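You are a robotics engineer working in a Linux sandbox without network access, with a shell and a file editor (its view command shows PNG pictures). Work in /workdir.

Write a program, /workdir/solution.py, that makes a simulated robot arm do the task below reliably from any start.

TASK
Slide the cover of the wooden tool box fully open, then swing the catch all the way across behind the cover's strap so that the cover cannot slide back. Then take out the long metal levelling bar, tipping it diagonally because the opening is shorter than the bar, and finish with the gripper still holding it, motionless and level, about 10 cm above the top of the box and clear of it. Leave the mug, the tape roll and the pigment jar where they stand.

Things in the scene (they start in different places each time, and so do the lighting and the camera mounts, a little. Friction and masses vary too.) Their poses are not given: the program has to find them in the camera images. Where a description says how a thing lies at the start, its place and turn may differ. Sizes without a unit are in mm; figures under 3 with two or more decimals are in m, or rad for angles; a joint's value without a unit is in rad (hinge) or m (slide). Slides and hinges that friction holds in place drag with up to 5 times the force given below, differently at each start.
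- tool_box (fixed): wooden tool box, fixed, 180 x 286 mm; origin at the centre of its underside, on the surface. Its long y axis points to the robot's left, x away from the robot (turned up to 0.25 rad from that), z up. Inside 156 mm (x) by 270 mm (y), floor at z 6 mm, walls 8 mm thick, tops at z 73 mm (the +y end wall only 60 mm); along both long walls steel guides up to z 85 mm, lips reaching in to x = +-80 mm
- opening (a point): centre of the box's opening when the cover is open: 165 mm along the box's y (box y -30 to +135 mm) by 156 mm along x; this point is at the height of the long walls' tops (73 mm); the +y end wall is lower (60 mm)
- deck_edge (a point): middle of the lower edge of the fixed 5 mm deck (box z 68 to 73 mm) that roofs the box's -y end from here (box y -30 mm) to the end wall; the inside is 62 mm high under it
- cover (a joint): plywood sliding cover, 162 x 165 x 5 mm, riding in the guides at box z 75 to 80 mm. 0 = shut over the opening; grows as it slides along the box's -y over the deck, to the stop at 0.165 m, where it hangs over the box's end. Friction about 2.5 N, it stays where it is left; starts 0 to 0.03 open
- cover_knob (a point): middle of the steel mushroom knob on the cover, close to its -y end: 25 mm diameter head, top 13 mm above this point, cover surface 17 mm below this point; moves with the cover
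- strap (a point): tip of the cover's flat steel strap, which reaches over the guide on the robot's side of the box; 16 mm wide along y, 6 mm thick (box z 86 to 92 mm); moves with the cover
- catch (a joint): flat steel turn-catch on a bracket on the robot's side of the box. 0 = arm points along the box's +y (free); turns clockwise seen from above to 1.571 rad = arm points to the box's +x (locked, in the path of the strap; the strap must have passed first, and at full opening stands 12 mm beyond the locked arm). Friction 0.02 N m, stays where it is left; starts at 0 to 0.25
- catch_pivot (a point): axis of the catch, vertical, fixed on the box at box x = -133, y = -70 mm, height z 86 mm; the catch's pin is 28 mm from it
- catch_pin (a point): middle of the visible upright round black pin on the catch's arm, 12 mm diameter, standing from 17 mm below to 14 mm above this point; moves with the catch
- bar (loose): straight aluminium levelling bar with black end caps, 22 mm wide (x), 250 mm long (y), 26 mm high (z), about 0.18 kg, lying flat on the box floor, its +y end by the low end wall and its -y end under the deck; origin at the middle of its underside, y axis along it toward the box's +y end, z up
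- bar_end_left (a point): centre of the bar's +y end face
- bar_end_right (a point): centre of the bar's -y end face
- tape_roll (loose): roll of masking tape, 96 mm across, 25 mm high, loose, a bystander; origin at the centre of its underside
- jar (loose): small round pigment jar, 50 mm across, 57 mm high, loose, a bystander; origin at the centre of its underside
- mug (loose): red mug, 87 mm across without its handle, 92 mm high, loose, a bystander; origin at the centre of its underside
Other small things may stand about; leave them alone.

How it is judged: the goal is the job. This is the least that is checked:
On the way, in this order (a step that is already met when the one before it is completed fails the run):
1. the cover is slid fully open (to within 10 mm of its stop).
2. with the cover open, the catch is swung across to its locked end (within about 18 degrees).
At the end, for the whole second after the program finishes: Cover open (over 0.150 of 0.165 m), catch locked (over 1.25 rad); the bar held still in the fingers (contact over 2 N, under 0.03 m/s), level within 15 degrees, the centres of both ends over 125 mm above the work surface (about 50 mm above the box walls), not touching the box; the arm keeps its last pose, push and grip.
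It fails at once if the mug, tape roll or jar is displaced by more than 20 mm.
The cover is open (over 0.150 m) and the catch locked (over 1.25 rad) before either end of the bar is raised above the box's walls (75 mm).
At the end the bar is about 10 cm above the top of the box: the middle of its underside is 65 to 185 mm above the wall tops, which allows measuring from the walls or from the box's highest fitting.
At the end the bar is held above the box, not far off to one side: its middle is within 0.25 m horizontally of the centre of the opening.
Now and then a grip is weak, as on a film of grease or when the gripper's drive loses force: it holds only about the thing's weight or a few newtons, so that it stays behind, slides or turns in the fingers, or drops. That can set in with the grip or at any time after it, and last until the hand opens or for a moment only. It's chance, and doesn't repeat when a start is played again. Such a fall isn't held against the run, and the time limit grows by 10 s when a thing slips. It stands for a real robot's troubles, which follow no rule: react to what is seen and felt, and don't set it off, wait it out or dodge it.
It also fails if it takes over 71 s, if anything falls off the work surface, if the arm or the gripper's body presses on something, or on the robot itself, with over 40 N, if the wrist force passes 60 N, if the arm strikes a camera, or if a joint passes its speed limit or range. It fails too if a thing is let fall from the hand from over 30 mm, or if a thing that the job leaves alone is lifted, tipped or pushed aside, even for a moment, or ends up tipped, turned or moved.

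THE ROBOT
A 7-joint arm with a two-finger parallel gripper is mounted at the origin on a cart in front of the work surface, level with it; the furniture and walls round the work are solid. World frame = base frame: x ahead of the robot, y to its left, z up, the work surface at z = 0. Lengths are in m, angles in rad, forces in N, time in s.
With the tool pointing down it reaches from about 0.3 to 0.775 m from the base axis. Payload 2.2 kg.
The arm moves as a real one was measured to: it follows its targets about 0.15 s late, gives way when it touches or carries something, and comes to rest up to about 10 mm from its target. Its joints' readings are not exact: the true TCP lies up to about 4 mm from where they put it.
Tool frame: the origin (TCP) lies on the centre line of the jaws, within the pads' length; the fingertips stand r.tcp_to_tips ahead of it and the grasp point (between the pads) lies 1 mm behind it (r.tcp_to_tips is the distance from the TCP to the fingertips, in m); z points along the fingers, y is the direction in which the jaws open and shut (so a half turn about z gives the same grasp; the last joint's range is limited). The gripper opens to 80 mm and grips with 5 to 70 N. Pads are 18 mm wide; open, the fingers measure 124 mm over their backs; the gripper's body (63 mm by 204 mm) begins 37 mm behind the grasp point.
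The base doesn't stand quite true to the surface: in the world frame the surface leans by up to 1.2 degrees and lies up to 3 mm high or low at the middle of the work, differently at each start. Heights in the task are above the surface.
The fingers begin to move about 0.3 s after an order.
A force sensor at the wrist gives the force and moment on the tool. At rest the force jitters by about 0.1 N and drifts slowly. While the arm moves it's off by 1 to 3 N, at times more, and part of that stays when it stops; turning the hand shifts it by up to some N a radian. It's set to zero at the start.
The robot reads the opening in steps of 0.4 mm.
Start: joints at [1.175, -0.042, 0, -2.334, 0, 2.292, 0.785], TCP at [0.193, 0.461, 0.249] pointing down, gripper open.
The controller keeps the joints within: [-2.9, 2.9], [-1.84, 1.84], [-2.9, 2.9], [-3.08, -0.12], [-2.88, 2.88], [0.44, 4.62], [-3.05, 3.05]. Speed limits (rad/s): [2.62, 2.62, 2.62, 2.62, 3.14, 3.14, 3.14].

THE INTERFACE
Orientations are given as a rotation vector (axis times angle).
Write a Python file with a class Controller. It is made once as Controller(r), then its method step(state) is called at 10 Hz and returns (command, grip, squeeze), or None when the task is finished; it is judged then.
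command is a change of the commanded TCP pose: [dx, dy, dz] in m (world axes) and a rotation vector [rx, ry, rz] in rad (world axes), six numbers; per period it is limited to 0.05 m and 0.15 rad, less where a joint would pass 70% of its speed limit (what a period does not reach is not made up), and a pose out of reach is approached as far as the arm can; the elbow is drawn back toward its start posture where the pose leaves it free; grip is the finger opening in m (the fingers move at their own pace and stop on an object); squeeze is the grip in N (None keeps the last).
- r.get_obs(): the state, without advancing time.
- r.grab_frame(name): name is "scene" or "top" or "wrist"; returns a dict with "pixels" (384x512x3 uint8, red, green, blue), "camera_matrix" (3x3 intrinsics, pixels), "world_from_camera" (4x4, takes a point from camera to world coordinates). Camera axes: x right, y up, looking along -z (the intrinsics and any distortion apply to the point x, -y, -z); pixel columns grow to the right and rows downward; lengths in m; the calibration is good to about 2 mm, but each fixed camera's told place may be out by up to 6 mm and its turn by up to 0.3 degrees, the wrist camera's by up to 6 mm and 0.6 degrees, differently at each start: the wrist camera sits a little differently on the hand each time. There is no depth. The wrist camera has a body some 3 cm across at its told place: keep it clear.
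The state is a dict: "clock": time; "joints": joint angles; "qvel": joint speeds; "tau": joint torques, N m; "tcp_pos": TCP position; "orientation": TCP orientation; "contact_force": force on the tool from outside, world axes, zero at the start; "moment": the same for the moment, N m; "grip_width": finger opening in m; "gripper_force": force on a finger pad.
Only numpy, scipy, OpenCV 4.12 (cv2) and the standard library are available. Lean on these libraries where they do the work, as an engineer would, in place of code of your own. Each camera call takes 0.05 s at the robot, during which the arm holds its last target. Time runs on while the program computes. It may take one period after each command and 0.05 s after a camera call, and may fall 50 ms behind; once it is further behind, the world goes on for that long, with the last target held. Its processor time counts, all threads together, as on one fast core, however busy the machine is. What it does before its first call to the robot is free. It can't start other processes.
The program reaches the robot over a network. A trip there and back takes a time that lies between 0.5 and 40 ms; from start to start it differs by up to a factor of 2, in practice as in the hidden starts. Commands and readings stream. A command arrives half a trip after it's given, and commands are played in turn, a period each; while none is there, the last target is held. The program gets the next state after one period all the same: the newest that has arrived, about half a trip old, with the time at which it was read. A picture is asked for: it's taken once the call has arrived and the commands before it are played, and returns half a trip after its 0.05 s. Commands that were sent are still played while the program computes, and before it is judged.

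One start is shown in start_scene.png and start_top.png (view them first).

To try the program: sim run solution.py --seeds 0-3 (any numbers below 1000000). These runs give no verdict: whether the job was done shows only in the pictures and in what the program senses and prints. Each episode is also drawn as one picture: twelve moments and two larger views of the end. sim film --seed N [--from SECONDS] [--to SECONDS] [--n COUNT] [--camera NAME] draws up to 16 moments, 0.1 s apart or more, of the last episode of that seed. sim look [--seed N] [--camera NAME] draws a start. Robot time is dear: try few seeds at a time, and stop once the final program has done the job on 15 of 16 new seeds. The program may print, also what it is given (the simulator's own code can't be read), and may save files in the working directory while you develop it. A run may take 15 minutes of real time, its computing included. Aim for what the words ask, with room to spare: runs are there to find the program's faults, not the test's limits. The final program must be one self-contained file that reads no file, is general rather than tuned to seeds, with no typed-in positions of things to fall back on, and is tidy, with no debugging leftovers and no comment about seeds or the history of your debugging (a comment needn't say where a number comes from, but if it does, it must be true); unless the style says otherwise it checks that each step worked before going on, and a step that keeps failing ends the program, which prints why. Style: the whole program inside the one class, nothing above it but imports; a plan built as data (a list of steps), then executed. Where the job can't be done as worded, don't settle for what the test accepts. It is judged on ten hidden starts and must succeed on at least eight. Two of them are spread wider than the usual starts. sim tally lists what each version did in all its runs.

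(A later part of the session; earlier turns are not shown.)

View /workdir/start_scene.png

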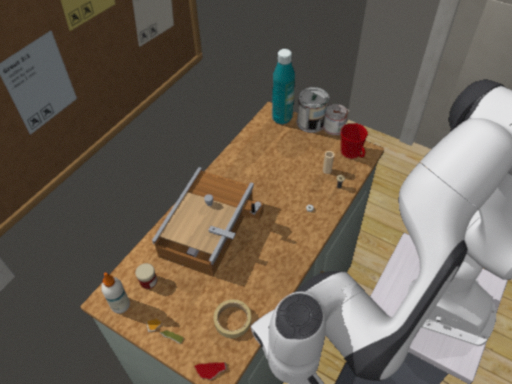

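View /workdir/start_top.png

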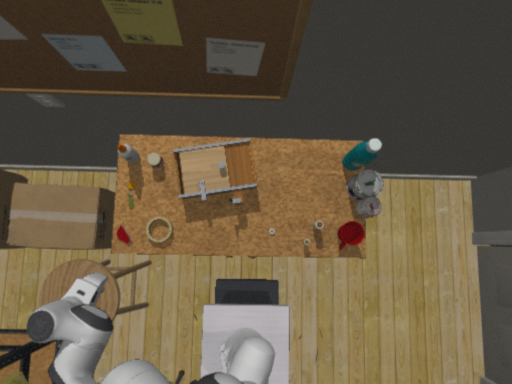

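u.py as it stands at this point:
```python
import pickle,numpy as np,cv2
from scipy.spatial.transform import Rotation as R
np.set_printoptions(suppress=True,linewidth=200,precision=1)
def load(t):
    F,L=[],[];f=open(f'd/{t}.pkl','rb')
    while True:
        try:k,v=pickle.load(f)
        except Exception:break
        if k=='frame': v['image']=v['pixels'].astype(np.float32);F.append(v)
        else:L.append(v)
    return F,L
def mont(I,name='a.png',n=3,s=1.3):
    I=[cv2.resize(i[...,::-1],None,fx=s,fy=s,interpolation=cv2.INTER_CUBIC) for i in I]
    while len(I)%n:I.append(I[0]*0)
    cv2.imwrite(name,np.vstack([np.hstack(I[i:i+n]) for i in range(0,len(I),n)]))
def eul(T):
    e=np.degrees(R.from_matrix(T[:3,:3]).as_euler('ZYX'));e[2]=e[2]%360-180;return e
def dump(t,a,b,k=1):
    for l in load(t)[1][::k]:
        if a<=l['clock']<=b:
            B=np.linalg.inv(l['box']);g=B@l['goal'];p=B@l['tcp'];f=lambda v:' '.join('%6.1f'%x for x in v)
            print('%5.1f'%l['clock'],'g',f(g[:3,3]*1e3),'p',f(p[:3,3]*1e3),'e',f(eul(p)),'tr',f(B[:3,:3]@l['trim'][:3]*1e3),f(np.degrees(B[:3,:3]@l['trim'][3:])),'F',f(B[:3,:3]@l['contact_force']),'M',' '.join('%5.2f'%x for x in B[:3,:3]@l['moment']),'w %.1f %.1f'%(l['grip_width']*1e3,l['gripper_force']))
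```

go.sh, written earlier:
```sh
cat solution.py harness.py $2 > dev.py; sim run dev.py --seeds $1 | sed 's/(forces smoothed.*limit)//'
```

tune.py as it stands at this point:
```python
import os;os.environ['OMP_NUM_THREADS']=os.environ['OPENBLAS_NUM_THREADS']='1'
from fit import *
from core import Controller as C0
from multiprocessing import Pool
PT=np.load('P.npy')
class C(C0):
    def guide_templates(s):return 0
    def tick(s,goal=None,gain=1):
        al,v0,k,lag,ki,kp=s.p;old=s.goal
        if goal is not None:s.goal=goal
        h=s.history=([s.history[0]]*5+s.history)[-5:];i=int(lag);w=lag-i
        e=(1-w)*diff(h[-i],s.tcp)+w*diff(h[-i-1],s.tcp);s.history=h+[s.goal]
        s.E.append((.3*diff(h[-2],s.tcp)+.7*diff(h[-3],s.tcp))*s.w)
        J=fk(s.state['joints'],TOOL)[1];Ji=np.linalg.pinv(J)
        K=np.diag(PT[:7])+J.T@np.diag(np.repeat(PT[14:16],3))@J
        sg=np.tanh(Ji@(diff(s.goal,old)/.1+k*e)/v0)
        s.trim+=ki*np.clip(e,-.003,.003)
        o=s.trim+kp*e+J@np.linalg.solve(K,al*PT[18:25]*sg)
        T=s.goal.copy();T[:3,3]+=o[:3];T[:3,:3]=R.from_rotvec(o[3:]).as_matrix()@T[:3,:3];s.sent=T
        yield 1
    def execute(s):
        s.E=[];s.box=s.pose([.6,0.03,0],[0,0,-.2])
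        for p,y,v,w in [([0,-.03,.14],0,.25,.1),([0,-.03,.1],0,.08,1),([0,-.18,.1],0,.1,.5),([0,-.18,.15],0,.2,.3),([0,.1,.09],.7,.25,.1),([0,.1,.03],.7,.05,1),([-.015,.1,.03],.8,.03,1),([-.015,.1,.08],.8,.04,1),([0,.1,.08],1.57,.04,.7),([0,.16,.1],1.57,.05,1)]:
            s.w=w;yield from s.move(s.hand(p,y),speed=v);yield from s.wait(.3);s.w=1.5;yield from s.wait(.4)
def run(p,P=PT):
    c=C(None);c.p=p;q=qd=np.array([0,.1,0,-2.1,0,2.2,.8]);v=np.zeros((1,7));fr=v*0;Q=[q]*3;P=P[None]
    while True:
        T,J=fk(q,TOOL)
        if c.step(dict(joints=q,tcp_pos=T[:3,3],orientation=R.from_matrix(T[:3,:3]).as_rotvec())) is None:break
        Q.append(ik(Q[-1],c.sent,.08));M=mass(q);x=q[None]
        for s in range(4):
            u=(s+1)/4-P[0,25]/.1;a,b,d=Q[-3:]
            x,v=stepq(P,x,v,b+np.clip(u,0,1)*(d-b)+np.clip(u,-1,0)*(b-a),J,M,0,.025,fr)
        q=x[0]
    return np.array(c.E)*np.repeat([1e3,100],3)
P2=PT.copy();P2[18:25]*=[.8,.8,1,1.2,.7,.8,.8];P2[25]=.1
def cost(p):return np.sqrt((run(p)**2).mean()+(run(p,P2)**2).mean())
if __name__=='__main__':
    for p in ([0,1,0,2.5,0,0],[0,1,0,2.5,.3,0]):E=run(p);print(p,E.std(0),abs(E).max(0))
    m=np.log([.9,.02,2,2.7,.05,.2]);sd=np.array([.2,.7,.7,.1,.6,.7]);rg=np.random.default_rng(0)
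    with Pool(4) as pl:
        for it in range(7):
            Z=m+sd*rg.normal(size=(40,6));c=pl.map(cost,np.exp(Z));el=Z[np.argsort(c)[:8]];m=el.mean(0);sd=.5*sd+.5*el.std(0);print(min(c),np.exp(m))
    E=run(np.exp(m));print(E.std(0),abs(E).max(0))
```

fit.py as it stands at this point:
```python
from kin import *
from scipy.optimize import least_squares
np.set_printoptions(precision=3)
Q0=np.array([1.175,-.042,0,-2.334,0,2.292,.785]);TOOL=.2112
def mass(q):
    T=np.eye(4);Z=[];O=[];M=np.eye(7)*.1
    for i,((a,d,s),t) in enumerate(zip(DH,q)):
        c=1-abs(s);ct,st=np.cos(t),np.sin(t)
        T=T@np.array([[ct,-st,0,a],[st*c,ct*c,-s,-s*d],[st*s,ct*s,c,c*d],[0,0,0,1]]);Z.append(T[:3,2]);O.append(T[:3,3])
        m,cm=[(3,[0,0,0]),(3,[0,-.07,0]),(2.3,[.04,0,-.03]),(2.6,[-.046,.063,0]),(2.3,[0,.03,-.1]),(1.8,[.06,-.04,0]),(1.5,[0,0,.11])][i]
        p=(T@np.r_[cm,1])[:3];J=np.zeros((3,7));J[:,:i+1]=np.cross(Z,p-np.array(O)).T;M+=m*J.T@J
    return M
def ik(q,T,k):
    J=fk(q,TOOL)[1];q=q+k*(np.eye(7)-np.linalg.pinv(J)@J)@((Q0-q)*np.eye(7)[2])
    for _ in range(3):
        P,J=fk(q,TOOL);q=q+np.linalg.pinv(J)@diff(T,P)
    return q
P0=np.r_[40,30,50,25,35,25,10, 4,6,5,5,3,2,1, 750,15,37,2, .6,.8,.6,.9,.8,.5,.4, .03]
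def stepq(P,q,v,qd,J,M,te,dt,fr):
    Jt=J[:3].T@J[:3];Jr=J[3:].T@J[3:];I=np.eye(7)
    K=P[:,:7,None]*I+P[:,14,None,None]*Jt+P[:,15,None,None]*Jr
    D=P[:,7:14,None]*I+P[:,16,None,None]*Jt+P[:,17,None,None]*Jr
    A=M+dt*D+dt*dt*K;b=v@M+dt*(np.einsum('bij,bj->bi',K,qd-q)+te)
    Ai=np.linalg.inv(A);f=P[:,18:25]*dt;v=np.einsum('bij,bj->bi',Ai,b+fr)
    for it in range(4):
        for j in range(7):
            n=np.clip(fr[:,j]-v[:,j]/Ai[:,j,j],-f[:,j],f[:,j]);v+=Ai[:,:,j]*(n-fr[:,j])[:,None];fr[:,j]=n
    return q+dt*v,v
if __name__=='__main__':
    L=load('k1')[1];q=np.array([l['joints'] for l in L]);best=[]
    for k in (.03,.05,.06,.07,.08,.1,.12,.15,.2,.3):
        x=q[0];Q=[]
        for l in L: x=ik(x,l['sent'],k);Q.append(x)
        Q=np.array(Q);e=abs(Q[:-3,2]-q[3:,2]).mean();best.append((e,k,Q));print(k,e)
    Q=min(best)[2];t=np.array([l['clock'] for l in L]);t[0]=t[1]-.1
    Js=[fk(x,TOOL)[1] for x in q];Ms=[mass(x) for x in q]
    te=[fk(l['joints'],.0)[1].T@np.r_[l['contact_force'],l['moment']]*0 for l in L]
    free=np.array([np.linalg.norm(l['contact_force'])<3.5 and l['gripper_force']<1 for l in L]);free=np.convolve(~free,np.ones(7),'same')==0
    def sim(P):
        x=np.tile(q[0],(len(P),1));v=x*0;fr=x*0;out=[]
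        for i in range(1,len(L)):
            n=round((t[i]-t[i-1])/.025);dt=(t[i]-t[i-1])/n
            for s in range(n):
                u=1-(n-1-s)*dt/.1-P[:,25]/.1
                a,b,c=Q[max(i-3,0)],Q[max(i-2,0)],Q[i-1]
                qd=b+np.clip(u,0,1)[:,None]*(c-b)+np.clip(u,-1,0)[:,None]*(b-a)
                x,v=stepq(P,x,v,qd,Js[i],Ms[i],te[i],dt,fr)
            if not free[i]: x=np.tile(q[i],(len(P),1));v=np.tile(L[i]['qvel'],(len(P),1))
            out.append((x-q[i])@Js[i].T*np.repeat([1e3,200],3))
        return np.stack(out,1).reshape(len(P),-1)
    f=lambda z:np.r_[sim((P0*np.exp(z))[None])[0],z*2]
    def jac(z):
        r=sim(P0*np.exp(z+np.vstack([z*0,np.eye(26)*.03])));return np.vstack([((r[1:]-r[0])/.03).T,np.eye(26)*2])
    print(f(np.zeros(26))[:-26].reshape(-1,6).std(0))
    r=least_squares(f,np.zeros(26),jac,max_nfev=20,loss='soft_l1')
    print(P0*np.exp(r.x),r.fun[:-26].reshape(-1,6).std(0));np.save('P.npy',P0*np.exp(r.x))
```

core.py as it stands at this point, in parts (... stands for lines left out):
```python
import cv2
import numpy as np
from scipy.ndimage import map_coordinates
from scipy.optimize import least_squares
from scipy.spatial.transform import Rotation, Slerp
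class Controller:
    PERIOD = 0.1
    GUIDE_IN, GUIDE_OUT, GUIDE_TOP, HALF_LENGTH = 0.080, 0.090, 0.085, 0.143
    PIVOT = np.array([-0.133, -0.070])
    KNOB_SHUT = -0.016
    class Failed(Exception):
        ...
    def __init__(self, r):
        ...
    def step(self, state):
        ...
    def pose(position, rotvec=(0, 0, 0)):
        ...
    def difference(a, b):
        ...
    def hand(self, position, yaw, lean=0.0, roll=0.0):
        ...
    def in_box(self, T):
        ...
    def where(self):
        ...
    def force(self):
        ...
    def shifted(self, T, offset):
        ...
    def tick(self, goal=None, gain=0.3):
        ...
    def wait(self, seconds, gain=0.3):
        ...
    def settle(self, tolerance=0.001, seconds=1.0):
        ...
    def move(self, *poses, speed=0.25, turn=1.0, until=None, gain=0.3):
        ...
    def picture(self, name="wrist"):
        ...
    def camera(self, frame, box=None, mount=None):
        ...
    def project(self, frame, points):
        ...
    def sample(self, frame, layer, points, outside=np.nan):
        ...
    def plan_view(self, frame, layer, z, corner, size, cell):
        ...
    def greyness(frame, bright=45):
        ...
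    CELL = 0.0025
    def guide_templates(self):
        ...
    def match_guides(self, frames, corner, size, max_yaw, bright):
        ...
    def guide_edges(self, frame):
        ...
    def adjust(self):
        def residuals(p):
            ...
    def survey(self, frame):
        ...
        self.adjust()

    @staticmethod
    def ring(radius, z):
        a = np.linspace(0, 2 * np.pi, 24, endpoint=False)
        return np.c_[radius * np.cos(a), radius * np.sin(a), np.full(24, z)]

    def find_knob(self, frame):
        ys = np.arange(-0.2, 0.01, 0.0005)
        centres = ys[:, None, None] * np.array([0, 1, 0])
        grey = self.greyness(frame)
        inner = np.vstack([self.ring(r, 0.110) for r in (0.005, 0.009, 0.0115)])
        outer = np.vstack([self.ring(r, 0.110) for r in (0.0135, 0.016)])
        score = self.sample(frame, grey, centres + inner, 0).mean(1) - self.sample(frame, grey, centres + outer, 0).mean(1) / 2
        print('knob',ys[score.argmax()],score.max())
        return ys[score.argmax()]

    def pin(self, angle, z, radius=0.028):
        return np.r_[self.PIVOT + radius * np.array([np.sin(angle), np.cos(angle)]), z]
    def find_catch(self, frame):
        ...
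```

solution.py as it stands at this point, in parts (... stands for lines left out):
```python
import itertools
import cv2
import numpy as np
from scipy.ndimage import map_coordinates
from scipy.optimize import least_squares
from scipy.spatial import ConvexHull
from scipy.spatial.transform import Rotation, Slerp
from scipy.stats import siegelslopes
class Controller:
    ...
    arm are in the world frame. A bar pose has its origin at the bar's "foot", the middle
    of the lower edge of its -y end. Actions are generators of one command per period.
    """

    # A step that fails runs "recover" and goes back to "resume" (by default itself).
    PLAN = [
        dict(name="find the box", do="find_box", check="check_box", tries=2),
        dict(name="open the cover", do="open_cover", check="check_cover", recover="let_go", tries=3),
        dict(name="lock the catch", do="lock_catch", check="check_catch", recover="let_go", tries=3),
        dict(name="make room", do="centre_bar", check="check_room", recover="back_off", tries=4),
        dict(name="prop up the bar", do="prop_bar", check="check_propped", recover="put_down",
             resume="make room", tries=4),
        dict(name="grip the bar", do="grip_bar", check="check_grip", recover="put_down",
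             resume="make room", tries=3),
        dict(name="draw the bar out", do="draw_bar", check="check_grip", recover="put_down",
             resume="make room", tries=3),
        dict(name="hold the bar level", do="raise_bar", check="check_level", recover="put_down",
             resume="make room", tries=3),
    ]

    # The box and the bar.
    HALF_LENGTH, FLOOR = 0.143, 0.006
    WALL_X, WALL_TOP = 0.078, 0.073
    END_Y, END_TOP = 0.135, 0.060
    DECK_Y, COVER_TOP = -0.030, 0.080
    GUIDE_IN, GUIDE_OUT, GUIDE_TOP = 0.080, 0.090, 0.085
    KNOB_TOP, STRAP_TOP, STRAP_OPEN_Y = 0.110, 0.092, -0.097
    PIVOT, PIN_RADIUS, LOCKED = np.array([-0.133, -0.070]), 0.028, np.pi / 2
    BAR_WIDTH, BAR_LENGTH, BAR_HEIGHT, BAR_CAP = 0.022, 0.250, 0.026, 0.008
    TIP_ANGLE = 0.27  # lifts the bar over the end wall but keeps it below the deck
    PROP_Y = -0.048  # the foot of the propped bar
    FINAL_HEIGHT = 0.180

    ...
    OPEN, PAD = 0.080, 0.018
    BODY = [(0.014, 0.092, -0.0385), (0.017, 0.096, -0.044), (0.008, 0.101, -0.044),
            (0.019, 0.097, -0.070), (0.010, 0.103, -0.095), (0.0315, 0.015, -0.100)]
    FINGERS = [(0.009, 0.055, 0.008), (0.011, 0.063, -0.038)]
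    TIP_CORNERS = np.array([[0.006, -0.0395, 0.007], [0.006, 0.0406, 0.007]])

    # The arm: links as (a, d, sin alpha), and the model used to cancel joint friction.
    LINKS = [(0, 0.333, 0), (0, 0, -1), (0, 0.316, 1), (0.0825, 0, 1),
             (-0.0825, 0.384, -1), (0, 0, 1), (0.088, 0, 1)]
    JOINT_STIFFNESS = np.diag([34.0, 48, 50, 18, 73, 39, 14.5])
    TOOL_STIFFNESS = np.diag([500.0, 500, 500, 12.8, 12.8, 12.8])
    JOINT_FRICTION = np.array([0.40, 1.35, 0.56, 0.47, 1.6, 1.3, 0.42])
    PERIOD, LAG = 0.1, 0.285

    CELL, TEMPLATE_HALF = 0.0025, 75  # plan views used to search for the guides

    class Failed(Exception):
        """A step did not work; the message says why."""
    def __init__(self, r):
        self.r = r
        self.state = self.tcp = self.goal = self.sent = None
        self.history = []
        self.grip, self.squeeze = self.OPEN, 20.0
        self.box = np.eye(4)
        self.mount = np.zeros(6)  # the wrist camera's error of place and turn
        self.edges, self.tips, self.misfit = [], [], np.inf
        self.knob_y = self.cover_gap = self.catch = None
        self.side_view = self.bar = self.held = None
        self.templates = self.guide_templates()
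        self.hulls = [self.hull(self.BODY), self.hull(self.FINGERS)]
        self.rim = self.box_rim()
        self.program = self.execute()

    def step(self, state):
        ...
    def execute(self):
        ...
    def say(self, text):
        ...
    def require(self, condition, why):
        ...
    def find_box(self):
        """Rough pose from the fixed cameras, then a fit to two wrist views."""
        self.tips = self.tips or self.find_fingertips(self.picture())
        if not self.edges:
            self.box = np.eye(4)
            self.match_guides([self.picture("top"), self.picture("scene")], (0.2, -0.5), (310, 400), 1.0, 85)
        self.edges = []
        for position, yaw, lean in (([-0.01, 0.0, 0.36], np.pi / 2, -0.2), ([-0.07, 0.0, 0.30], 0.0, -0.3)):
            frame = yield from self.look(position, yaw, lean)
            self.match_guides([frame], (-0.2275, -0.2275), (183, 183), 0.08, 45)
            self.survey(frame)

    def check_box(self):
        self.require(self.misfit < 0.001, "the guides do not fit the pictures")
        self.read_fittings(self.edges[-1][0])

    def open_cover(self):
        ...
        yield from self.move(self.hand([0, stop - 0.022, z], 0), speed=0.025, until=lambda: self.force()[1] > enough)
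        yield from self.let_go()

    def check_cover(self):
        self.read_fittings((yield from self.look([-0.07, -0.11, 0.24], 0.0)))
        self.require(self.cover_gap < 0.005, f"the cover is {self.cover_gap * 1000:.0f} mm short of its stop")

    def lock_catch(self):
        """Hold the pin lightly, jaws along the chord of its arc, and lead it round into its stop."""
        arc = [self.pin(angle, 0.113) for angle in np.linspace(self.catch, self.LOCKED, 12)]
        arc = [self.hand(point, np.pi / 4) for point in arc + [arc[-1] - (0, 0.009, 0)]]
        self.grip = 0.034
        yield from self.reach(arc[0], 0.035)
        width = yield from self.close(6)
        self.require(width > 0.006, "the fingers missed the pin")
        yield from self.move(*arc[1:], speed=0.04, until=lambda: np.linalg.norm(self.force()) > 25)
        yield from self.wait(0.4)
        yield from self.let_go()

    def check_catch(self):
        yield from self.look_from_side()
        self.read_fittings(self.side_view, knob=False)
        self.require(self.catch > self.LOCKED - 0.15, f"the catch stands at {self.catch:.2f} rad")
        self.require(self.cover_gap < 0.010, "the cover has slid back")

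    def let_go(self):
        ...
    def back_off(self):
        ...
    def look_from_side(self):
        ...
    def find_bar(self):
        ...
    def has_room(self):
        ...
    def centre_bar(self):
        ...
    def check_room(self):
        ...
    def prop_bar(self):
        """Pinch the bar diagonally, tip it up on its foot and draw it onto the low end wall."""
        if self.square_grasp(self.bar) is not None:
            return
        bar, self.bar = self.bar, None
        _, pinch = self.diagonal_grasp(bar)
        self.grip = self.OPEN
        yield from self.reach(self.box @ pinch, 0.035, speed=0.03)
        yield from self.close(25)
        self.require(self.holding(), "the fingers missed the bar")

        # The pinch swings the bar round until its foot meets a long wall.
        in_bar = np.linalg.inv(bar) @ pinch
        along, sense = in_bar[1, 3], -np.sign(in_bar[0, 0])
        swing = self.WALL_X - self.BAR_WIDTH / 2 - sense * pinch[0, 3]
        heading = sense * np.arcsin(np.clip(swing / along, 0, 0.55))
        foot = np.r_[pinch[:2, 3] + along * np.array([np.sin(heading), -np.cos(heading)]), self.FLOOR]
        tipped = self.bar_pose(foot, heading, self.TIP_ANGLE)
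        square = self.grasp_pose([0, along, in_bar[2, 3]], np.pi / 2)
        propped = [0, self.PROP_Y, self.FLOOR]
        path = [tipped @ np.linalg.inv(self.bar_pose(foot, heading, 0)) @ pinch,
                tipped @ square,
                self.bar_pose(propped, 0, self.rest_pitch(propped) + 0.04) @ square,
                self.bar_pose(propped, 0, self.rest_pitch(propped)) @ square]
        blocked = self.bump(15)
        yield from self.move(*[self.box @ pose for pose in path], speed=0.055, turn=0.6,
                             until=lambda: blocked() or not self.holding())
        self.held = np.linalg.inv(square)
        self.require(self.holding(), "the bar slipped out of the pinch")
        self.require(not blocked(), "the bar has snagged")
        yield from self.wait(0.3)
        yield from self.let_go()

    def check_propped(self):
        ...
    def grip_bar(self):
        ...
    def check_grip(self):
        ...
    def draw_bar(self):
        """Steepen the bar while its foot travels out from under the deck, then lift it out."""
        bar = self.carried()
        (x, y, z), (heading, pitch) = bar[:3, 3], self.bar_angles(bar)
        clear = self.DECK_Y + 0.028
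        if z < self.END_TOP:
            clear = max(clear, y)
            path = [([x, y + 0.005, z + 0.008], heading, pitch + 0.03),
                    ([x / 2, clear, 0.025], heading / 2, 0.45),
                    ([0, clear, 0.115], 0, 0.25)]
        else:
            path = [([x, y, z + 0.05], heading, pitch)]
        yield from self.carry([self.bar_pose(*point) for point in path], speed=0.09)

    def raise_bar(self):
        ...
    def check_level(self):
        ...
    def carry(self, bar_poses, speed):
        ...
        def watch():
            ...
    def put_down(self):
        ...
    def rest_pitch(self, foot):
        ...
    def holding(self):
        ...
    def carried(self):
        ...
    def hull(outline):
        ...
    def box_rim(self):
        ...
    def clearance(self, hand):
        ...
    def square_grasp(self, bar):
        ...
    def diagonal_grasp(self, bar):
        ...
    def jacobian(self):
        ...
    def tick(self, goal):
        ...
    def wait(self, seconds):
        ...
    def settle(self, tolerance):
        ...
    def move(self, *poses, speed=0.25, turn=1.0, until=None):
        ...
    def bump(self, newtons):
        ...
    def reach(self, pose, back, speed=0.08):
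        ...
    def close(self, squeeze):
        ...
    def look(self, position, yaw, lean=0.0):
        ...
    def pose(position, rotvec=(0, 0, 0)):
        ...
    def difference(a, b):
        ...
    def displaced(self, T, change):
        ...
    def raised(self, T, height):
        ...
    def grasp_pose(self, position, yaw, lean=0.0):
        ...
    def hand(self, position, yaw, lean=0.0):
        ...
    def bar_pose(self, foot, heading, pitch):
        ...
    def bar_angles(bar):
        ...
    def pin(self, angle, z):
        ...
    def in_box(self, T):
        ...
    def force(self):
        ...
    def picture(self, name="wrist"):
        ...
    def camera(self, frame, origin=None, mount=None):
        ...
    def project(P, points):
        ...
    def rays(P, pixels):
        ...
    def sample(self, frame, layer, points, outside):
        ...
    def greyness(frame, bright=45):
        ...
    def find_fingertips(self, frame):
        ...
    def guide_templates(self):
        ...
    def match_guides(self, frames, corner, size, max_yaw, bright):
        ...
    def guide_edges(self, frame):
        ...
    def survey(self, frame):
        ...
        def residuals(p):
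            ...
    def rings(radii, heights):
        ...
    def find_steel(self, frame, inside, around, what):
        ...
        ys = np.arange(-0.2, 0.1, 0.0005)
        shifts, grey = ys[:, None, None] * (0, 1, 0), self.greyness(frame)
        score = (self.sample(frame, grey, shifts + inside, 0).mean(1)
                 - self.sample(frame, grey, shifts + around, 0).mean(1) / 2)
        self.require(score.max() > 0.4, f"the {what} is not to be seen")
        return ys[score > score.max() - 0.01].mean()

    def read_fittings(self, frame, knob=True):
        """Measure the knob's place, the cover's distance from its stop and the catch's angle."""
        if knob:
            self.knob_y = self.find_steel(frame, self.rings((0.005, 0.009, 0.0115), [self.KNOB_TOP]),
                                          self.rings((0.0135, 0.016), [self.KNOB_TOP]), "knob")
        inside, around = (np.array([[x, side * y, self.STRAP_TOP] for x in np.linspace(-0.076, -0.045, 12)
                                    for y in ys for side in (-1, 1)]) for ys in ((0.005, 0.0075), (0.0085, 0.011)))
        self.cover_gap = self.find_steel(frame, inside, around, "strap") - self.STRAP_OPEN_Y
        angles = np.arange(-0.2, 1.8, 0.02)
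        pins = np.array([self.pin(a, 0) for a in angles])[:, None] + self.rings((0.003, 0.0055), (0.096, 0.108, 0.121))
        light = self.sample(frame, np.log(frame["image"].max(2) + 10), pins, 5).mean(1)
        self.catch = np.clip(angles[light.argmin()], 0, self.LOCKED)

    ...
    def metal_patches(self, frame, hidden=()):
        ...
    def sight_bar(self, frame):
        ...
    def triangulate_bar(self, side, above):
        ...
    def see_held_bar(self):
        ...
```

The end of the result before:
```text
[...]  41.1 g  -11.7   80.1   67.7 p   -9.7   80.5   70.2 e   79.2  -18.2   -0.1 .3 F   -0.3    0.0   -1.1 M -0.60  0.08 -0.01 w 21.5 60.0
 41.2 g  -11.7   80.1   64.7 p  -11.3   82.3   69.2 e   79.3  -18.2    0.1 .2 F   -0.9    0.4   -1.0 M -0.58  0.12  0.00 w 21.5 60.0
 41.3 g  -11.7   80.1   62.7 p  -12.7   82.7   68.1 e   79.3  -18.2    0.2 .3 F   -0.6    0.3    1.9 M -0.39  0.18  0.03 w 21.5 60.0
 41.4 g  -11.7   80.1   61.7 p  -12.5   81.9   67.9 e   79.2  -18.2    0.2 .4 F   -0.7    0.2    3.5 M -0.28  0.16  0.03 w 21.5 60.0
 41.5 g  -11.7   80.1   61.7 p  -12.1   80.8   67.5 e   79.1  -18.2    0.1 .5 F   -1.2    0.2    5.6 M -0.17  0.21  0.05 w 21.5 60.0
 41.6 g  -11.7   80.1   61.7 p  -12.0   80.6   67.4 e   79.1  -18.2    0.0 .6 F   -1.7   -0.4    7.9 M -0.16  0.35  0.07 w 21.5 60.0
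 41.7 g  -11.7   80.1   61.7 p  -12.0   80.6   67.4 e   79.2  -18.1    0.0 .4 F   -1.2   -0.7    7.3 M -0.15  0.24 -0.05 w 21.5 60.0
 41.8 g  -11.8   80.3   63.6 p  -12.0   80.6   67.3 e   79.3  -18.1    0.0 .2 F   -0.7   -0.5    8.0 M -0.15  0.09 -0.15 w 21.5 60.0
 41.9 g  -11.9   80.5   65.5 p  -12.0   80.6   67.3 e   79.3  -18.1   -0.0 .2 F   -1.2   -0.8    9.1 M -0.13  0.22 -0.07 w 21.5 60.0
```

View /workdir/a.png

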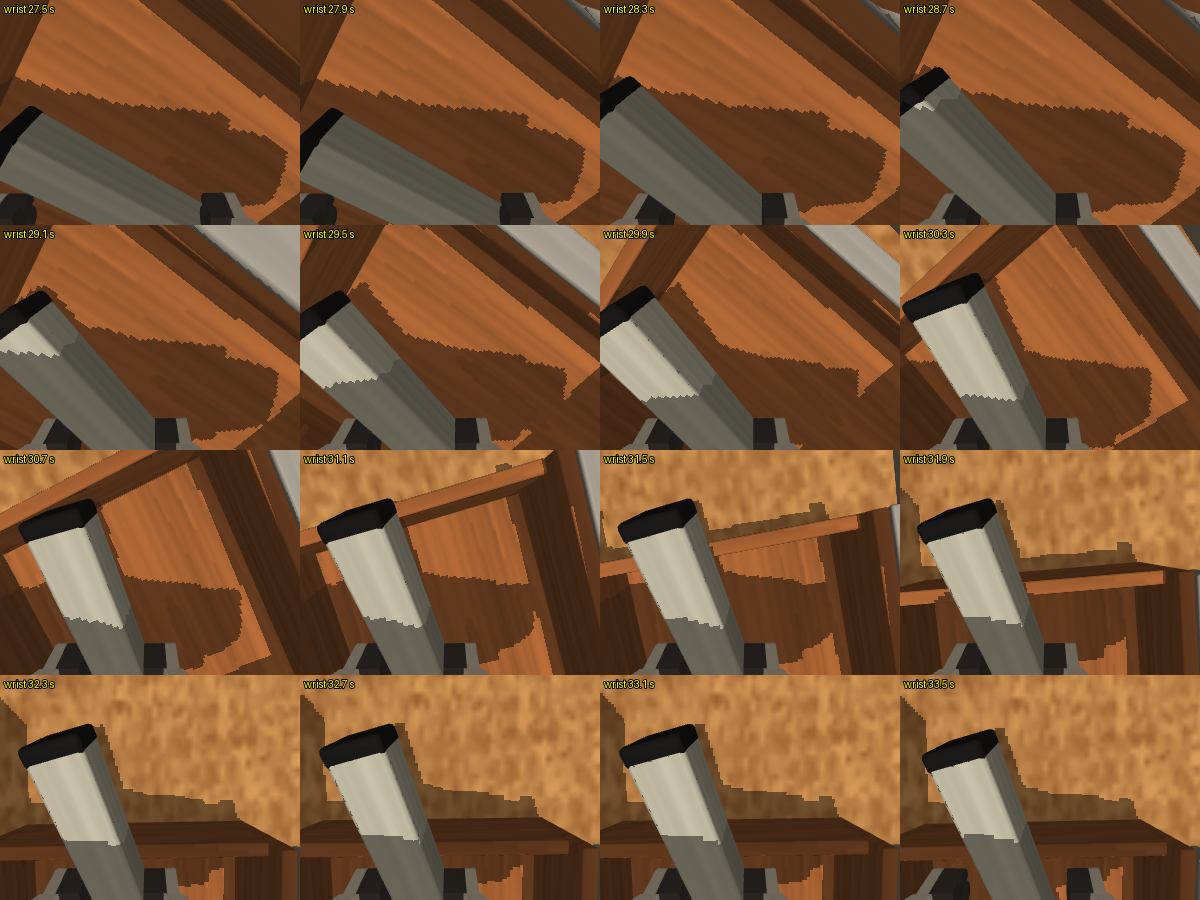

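```bash
cd /workdir; python3 - <<'E'
s=open('fit.py').read()
i=s.index("if __name__");head,body=s[:i],s[i:]
body=body.replace("if __name__=='__main__':","def mk(tag):").replace("load('k1')","load(tag)").replace("(.03,.05,.06,.07,.08,.1,.12,.15,.2,.3)","(.08,)").replace(";print(k,e)","")
body=body[:body.index("    f=lambda z")]+"    return sim\n"
open('fit2.py','w').write("import os;os.environ['OPENBLAS_NUM_THREADS']='1'\n"+head+body+'''
from multiprocessing import Pool
S=[mk(t) for t in ('226e','4d36','c04d','e82d')]
def one(a):return S[a[0]](a[1])
pl=Pool(4)
sim=lambda P:np.hstack(pl.map(one,[(i,P) for i in range(4)]))
P0[25]=.08
f=lambda z:np.r_[sim((P0*np.exp(z))[None])[0],z*2]
def jac(z):
    r=sim(P0*np.exp(z+np.vstack([z*0,np.eye(26)*.02])));return np.vstack([((r[1:]-r[0])/.02).T,np.eye(26)*2])
r=least_squares(f,np.log(np.load('P_old.npy')/P0),jac,max_nfev=30,loss='soft_l1')
print(P0*np.exp(r.x),r.fun[:-26].reshape(-1,6).std(0));np.save('P.npy',P0*np.exp(r.x))
''')
E
python3 fit2.py; python3 tune.py | tail -4
```

```bash
cd /workdir; for s in $(seq 4 39); do cp $(sim look --seed $s --camera top | cut -d' ' -f2) d/top$s.png; done; python3 -c "
from u import *
I=[]
for s in range(4,40):
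  im=cv2.imread(f'd/top{s}.png')[105:275,90:410,::-1].copy();cv2.putText(im,str(s),(2,14),0,.5,(255,255,255));I.append(im)
mont(I,n=5,s=1.25)"
```

View /workdir/a.png

```text
[ 50.632  67.788  56.549  24.395 100.493  45.652  21.596  10.472   9.081  10.44    5.901   9.239   3.808   1.994 555.238  15.021   6.177   2.073   0.297   1.74    0.561   0.59    2.22    1.621
   0.637   0.099] [1.124 1.377 1.19  0.643 0.585 0.594]
0.6963785809426799 [0.945 0.015 1.65  2.84  0.024 0.397]
0.6785833633027014 [0.98  0.013 1.282 2.846 0.028 0.502]
0.6736710192956319 [1.013 0.014 1.18  2.86  0.027 0.499]
[0.578 0.576 0.507 0.242 0.188 0.581] [1.519 2.191 1.793 0.771 0.516 2.566]
```

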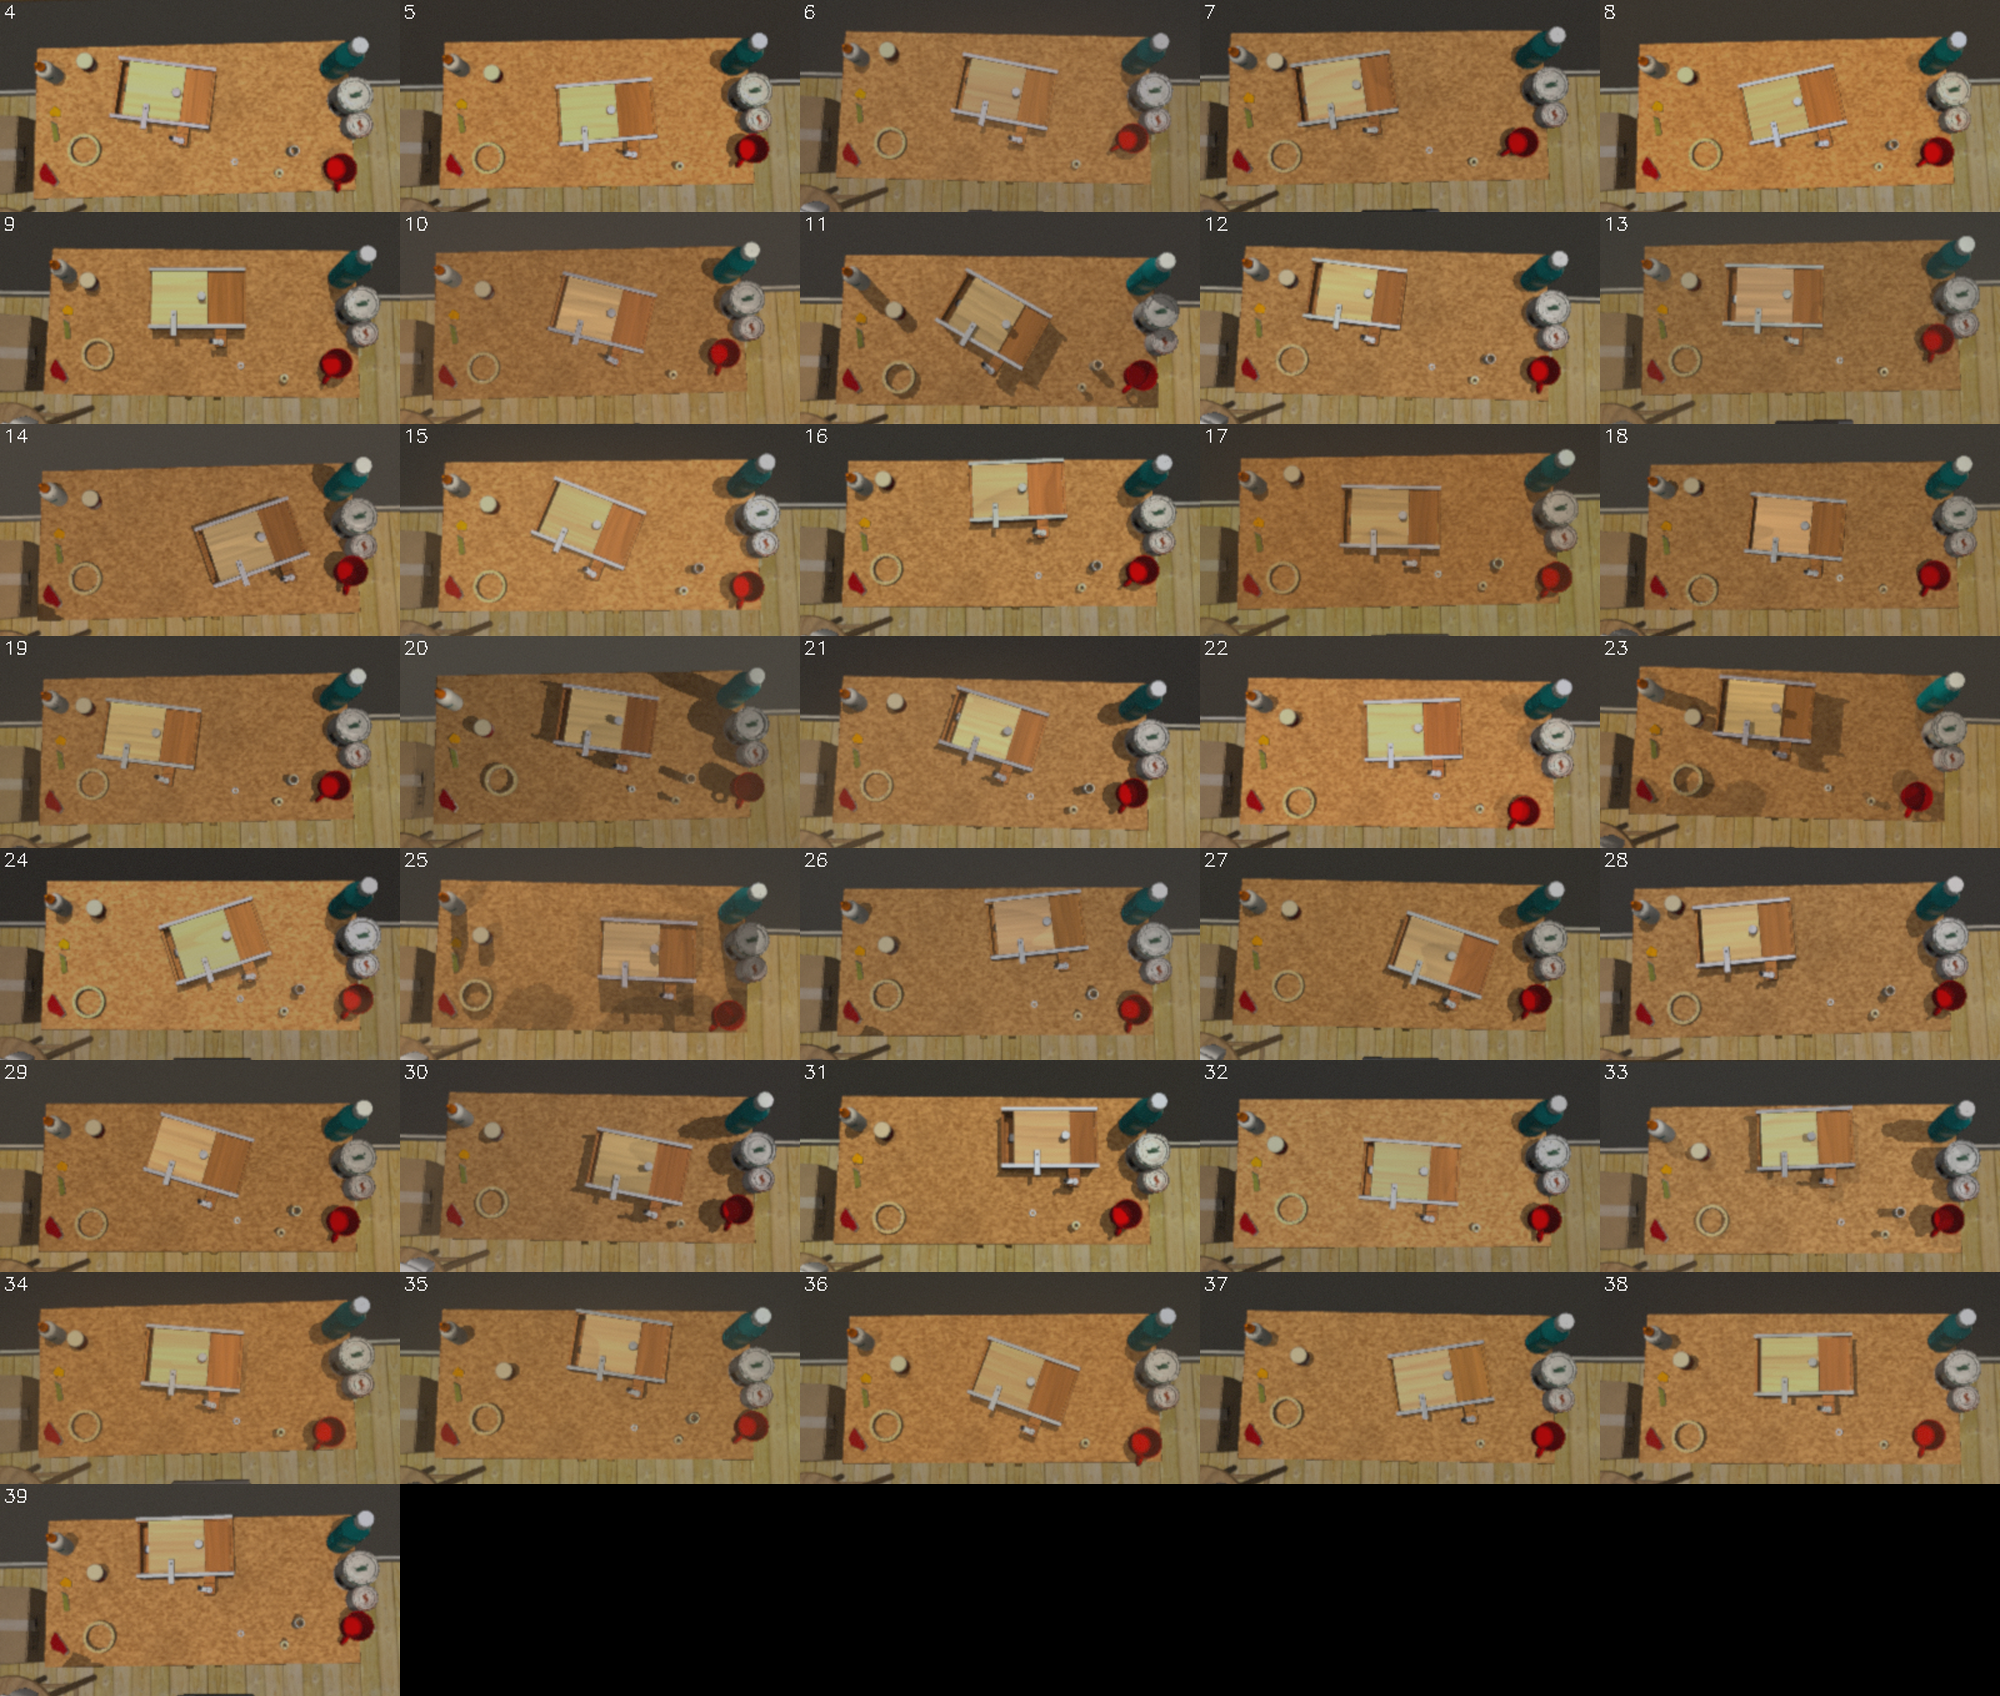

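```bash
cd /workdir; cat > ed.py <<'E'
s=open('solution.py').read()
def between(a,b,new):
    global s
    i=s.index(a);j=s.index(b,i) if b else len(s);s=s[:i]+new+s[j:]
def rep(a,b):
    global s
    assert s.count(a)==1,a;s=s.replace(a,b)
def save(): open('solution.py','w').write(s)
E
python3 - <<'E'
from ed import *
rep("[34.0, 48, 50, 18, 73, 39, 14.5]","[50.6, 67.8, 56.5, 24.4, 100.5, 45.7, 21.6]")
rep("[500.0, 500, 500, 12.8, 12.8, 12.8]","[555.0, 555.0, 555.0, 15.0, 15.0, 15.0]")
rep("[0.40, 1.35, 0.56, 0.47, 1.6, 1.3, 0.42]","[0.29, 1.69, 0.54, 0.57, 2.15, 1.57, 0.62]")
rep('check="check_cover", recover="let_go"','check="check_cover", recover="back_off"')
rep("(([-0.01, 0.0, 0.36], np.pi / 2, -0.2), ([-0.07, 0.0, 0.30], 0.0, -0.3))","(([-0.06, 0.0, 0.31], 0.0, -0.3), ([-0.03, -0.03, 0.35], np.pi / 2, -0.3))")
rep("self.knob_y = self.cover_gap","self.knob_stop = self.cover_gap")
rep("KNOB_TOP, STRAP_TOP, STRAP_OPEN_Y = 0.110, 0.092, -0.097","KNOB_RADIUS, KNOB_TOP = 0.0125, 0.110\n    STRAP_TOP, STRAP_OPEN_Y = 0.092, -0.097")
between("        self.read_fittings(self.edges[-1][0])","    def lock_catch",'''        frame = self.edges[-1][0]
        self.read_fittings(frame)
        self.knob_stop = self.find_knob(frame) - self.cover_gap

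    def open_cover(self):
        """Push the knob until the stop is felt, the hand across the box so that it does not overhang the end."""
        def behind_knob(gap):
            y = self.knob_stop + gap + self.KNOB_RADIUS + self.PAD / 2
            return self.hand([0, y, self.KNOB_TOP - 0.010], np.pi / 2)

        self.grip = 0.008
        yield from self.reach(behind_knob(self.cover_gap + 0.009), 0.028)
        yield from self.move(behind_knob(0.003), speed=0.11, until=lambda: self.force()[1] > 25)
        enough = np.clip(self.force()[1] + 8, 16, 24)
        yield from self.move(behind_knob(-0.024), speed=0.025, until=lambda: self.force()[1] > enough)
        yield from self.move(self.tcp @ self.pose([0.005, 0, 0]), speed=0.1)
        yield from self.back_off()

    def check_cover(self):
        self.read_fittings((yield from self.look([-0.09, -0.08, 0.22], np.pi / 2)))
        self.require(self.cover_gap < 0.005, f"the cover is {self.cover_gap * 1000:.0f} mm short of its stop")

''')
rep("self.read_fittings(self.side_view, knob=False)","self.read_fittings(self.side_view)")
between("    def read_fittings","        inside, around = (np",'''    def find_knob(self, frame):
        return self.find_steel(frame, self.rings((0.005, 0.009, 0.0115), [self.KNOB_TOP]),
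                               self.rings((0.0135, 0.016), [self.KNOB_TOP]), "knob")

    def read_fittings(self, frame):
        """Measure the cover's distance from its stop, by its strap, and the catch's angle."""
''')
rep("""        square = self.grasp_pose([0, along, in_bar[2, 3]], np.pi / 2)
""","""        # Above the guides the hand turns toward square, as far as the pads' friction lets it.
        square = self.grasp_pose([0, along, in_bar[2, 3]], np.pi / 2 + sense * 0.2)
""")
rep("""heading / 2, 0.45),
                    ([0, clear, 0.115], 0, 0.25)]""","""heading / 2, 0.58),
                    ([0, clear, 0.110], 0, 0.38)]""")
save()
E
sed -i 's/knob_y/knob_stop/g' harness.py; sh go.sh 14; sh go.sh 19; sh go.sh 31; sh go.sh 25
```

```text
seed 14: ran (44.28 s, 0.15 s of it while the program computed)
  peaks : {'wrist_N': 21.06, 'joint_speed': 0.42}
  printed:
    TAG 14b9
      5.3 s  find the box: done box [541.2, -129.1, 2.9, -6.2, -6.1, 312.3] mount [-1.7, 3.8, 0.1, -0.9, -2.1, 0.2] tips 2 misfit 0.2 knob -177.8 gap 151.0 catch 0.16
     13.2 s  open the cover: done  knob -177.8 gap 2.0 catch 0.14
     22.1 s  lock the catch: done  knob -177.8 gap 1.5 catch 1.50
     23.3 s  make room: done bar [7.0, -118.4, 6.0] [25.9, 0.0]
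            reached [ 2.2 66.5 28. ] [143.   4. 180.] err [-2.2  1.7 -0.3] clr 5.4 F [ 0.4 -0.1 -0.2]
     35.8 s  prop up the bar: done bar [5.7, -39.9, 9.3] [30.9, 294.1]
            reached [ 2.2 74.5 62.8] [ 92. -17. 180.] err [-1.3  1.2 -0.8] clr 9.4 F [-0.1  0.2  0.1]
     39.2 s  grip the bar: done bar [4.7, -38.4, 8.6] [29.6, 297.5] w 21.5 tilts []
     41.0 s  draw the bar out: done bar [1.5, -1.4, 98.3] [3.6, 396.9] w 21.5 tilts [-0.2, -0.8, -1.1, -0.7]
     42.9 s  hold the bar level: done bar [-0.3, -70.2, 174.2] [1.0, 20.7] w 21.5 tilts [0.1, 0.1, 0.1, 0.1]
seed 14 drawn, picture: /workdir/pics/film_11_14.png
1 run
seed 19: ran (43.74 s, 0.16 s of it while the program computed)
  peaks : {'wrist_N': 18.61, 'joint_speed': 0.54}
  printed:
    TAG 8cb8
      4.7 s  find the box: done box [596.2, 161.5, 4.7, 18.2, -11.2, -136.0] mount [2.5, 3.2, 0.6, -5.9, -1.1, 9.7] tips 2 misfit 0.2 knob -177.3 gap 155.5 catch 0.22
     12.6 s  open the cover: done  knob -177.3 gap 2.5 catch 0.20
     21.4 s  lock the catch: done  knob -177.3 gap 1.0 catch 1.48
     22.6 s  make room: done bar [-5.4, -120.5, 6.0] [5.7, 0.0]
            reached [-6.5 69.4 28. ] [144.  -4. 180.] err [-2.  -1.1 -0.1] clr 4.7 F [-0.4  0.1 -0.2]
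     35.0 s  prop up the bar: done bar [6.0, -35.1, 10.4] [50.8, 296.0]
            reached [ 0.2 79.  64.1] [ 93. -17. 180.] err [-2.1 -0.1 -1. ] clr 10.8 F [ 0.1 -0.  -1. ]
     38.5 s  grip the bar: done bar [5.4, -35.2, 10.9] [53.6, 297.0] w 21.5 tilts []
     40.3 s  draw the bar out: done bar [2.3, -4.1, 99.0] [7.5, 390.5] w 21.5 tilts [-0.9, -1.1, -1.2, -1.3]
     42.4 s  hold the bar level: done bar [0.1, -71.8, 173.3] [-1.6, 32.7] w 21.5 tilts [-1.1, 0.1, 0.4, 0.5]
seed 19 drawn, picture: /workdir/pics/film_12_19.png
1 run
seed 31: ran (43.84 s, 0.14 s of it while the program computed)
  peaks : {'wrist_N': 19.86, 'joint_speed': 0.43}
  printed:
    TAG 3fb8
      5.5 s  find the box: done box [645.0, -138.5, 5.1, 11.4, -20.2, 8.7] mount [-3.2, -2.1, -0.4, 1.3, 8.4, 6.8] tips 2 misfit 0.2 knob -177.8 gap 136.0 catch 0.08
     13.1 s  open the cover: done  knob -177.8 gap 1.3 catch 0.10
     21.4 s  lock the catch: done  knob -177.8 gap 1.0 catch 1.48
     22.7 s  make room: done bar [-0.0, -123.6, 6.0] [-39.9, 0.0]
            reached [ 7.8 71.3 28. ] [  34.   -4. -180.] err [-2.3  1.6  0.3] clr 5.3 F [-0.2 -0.5  0.2]
     35.2 s  prop up the bar: done bar [-0.9, -36.2, 13.5] [-1.3, 298.4]
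            reached [-0.7 78.  67.5] [ 90. -17. 180.] err [-2.3  0.5 -0.4] clr 14.0 F [-0.9 -0.2  0.1]
     38.7 s  grip the bar: done bar [-2.5, -35.8, 13.6] [-2.5, 299.5] w 21.5 tilts []
     40.5 s  draw the bar out: done bar [0.1, -2.5, 99.1] [1.6, 385.8] w 21.5 tilts [-1.4, -1.0, -0.8, -1.5]
     42.5 s  hold the bar level: done bar [-0.4, -70.1, 171.6] [0.6, 48.7] w 21.5 tilts [-1.6, 0.3, 1.1, 1.0]
seed 31 drawn, picture: /workdir/pics/film_13_31.png
1 run
seed 25: ran (33.19 s)
  peaks : {'wrist_N': 18.52, 'joint_speed': 0.46}
  printed:
    TAG d32f
      5.3 s  find the box: done box [570.1, -134.8, 3.4, -5.3, 13.4, -29.8] mount [3.7, 3.8, 0.4, -2.8, -2.4, -9.4] tips 2 misfit 0.1 knob -177.8 gap 161.0 catch 0.08
     13.2 s  open the cover: done  knob -177.8 gap 1.3 catch 0.08
     21.5 s  lock the catch: done  knob -177.8 gap 1.0 catch 1.52
     22.7 s  could not make room: the fingers do not fit between the bar and the wall 
     25.8 s  could not make room: the fingers do not fit between the bar and the wall 
     28.8 s  could not make room: the fingers do not fit between the bar and the wall 
     31.8 s  could not make room: the fingers do not fit between the bar and the wall 
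     31.8 s  giving up after 4 tries 
seed 25 drawn, picture: /workdir/pics/film_14_25.png
1 run
```

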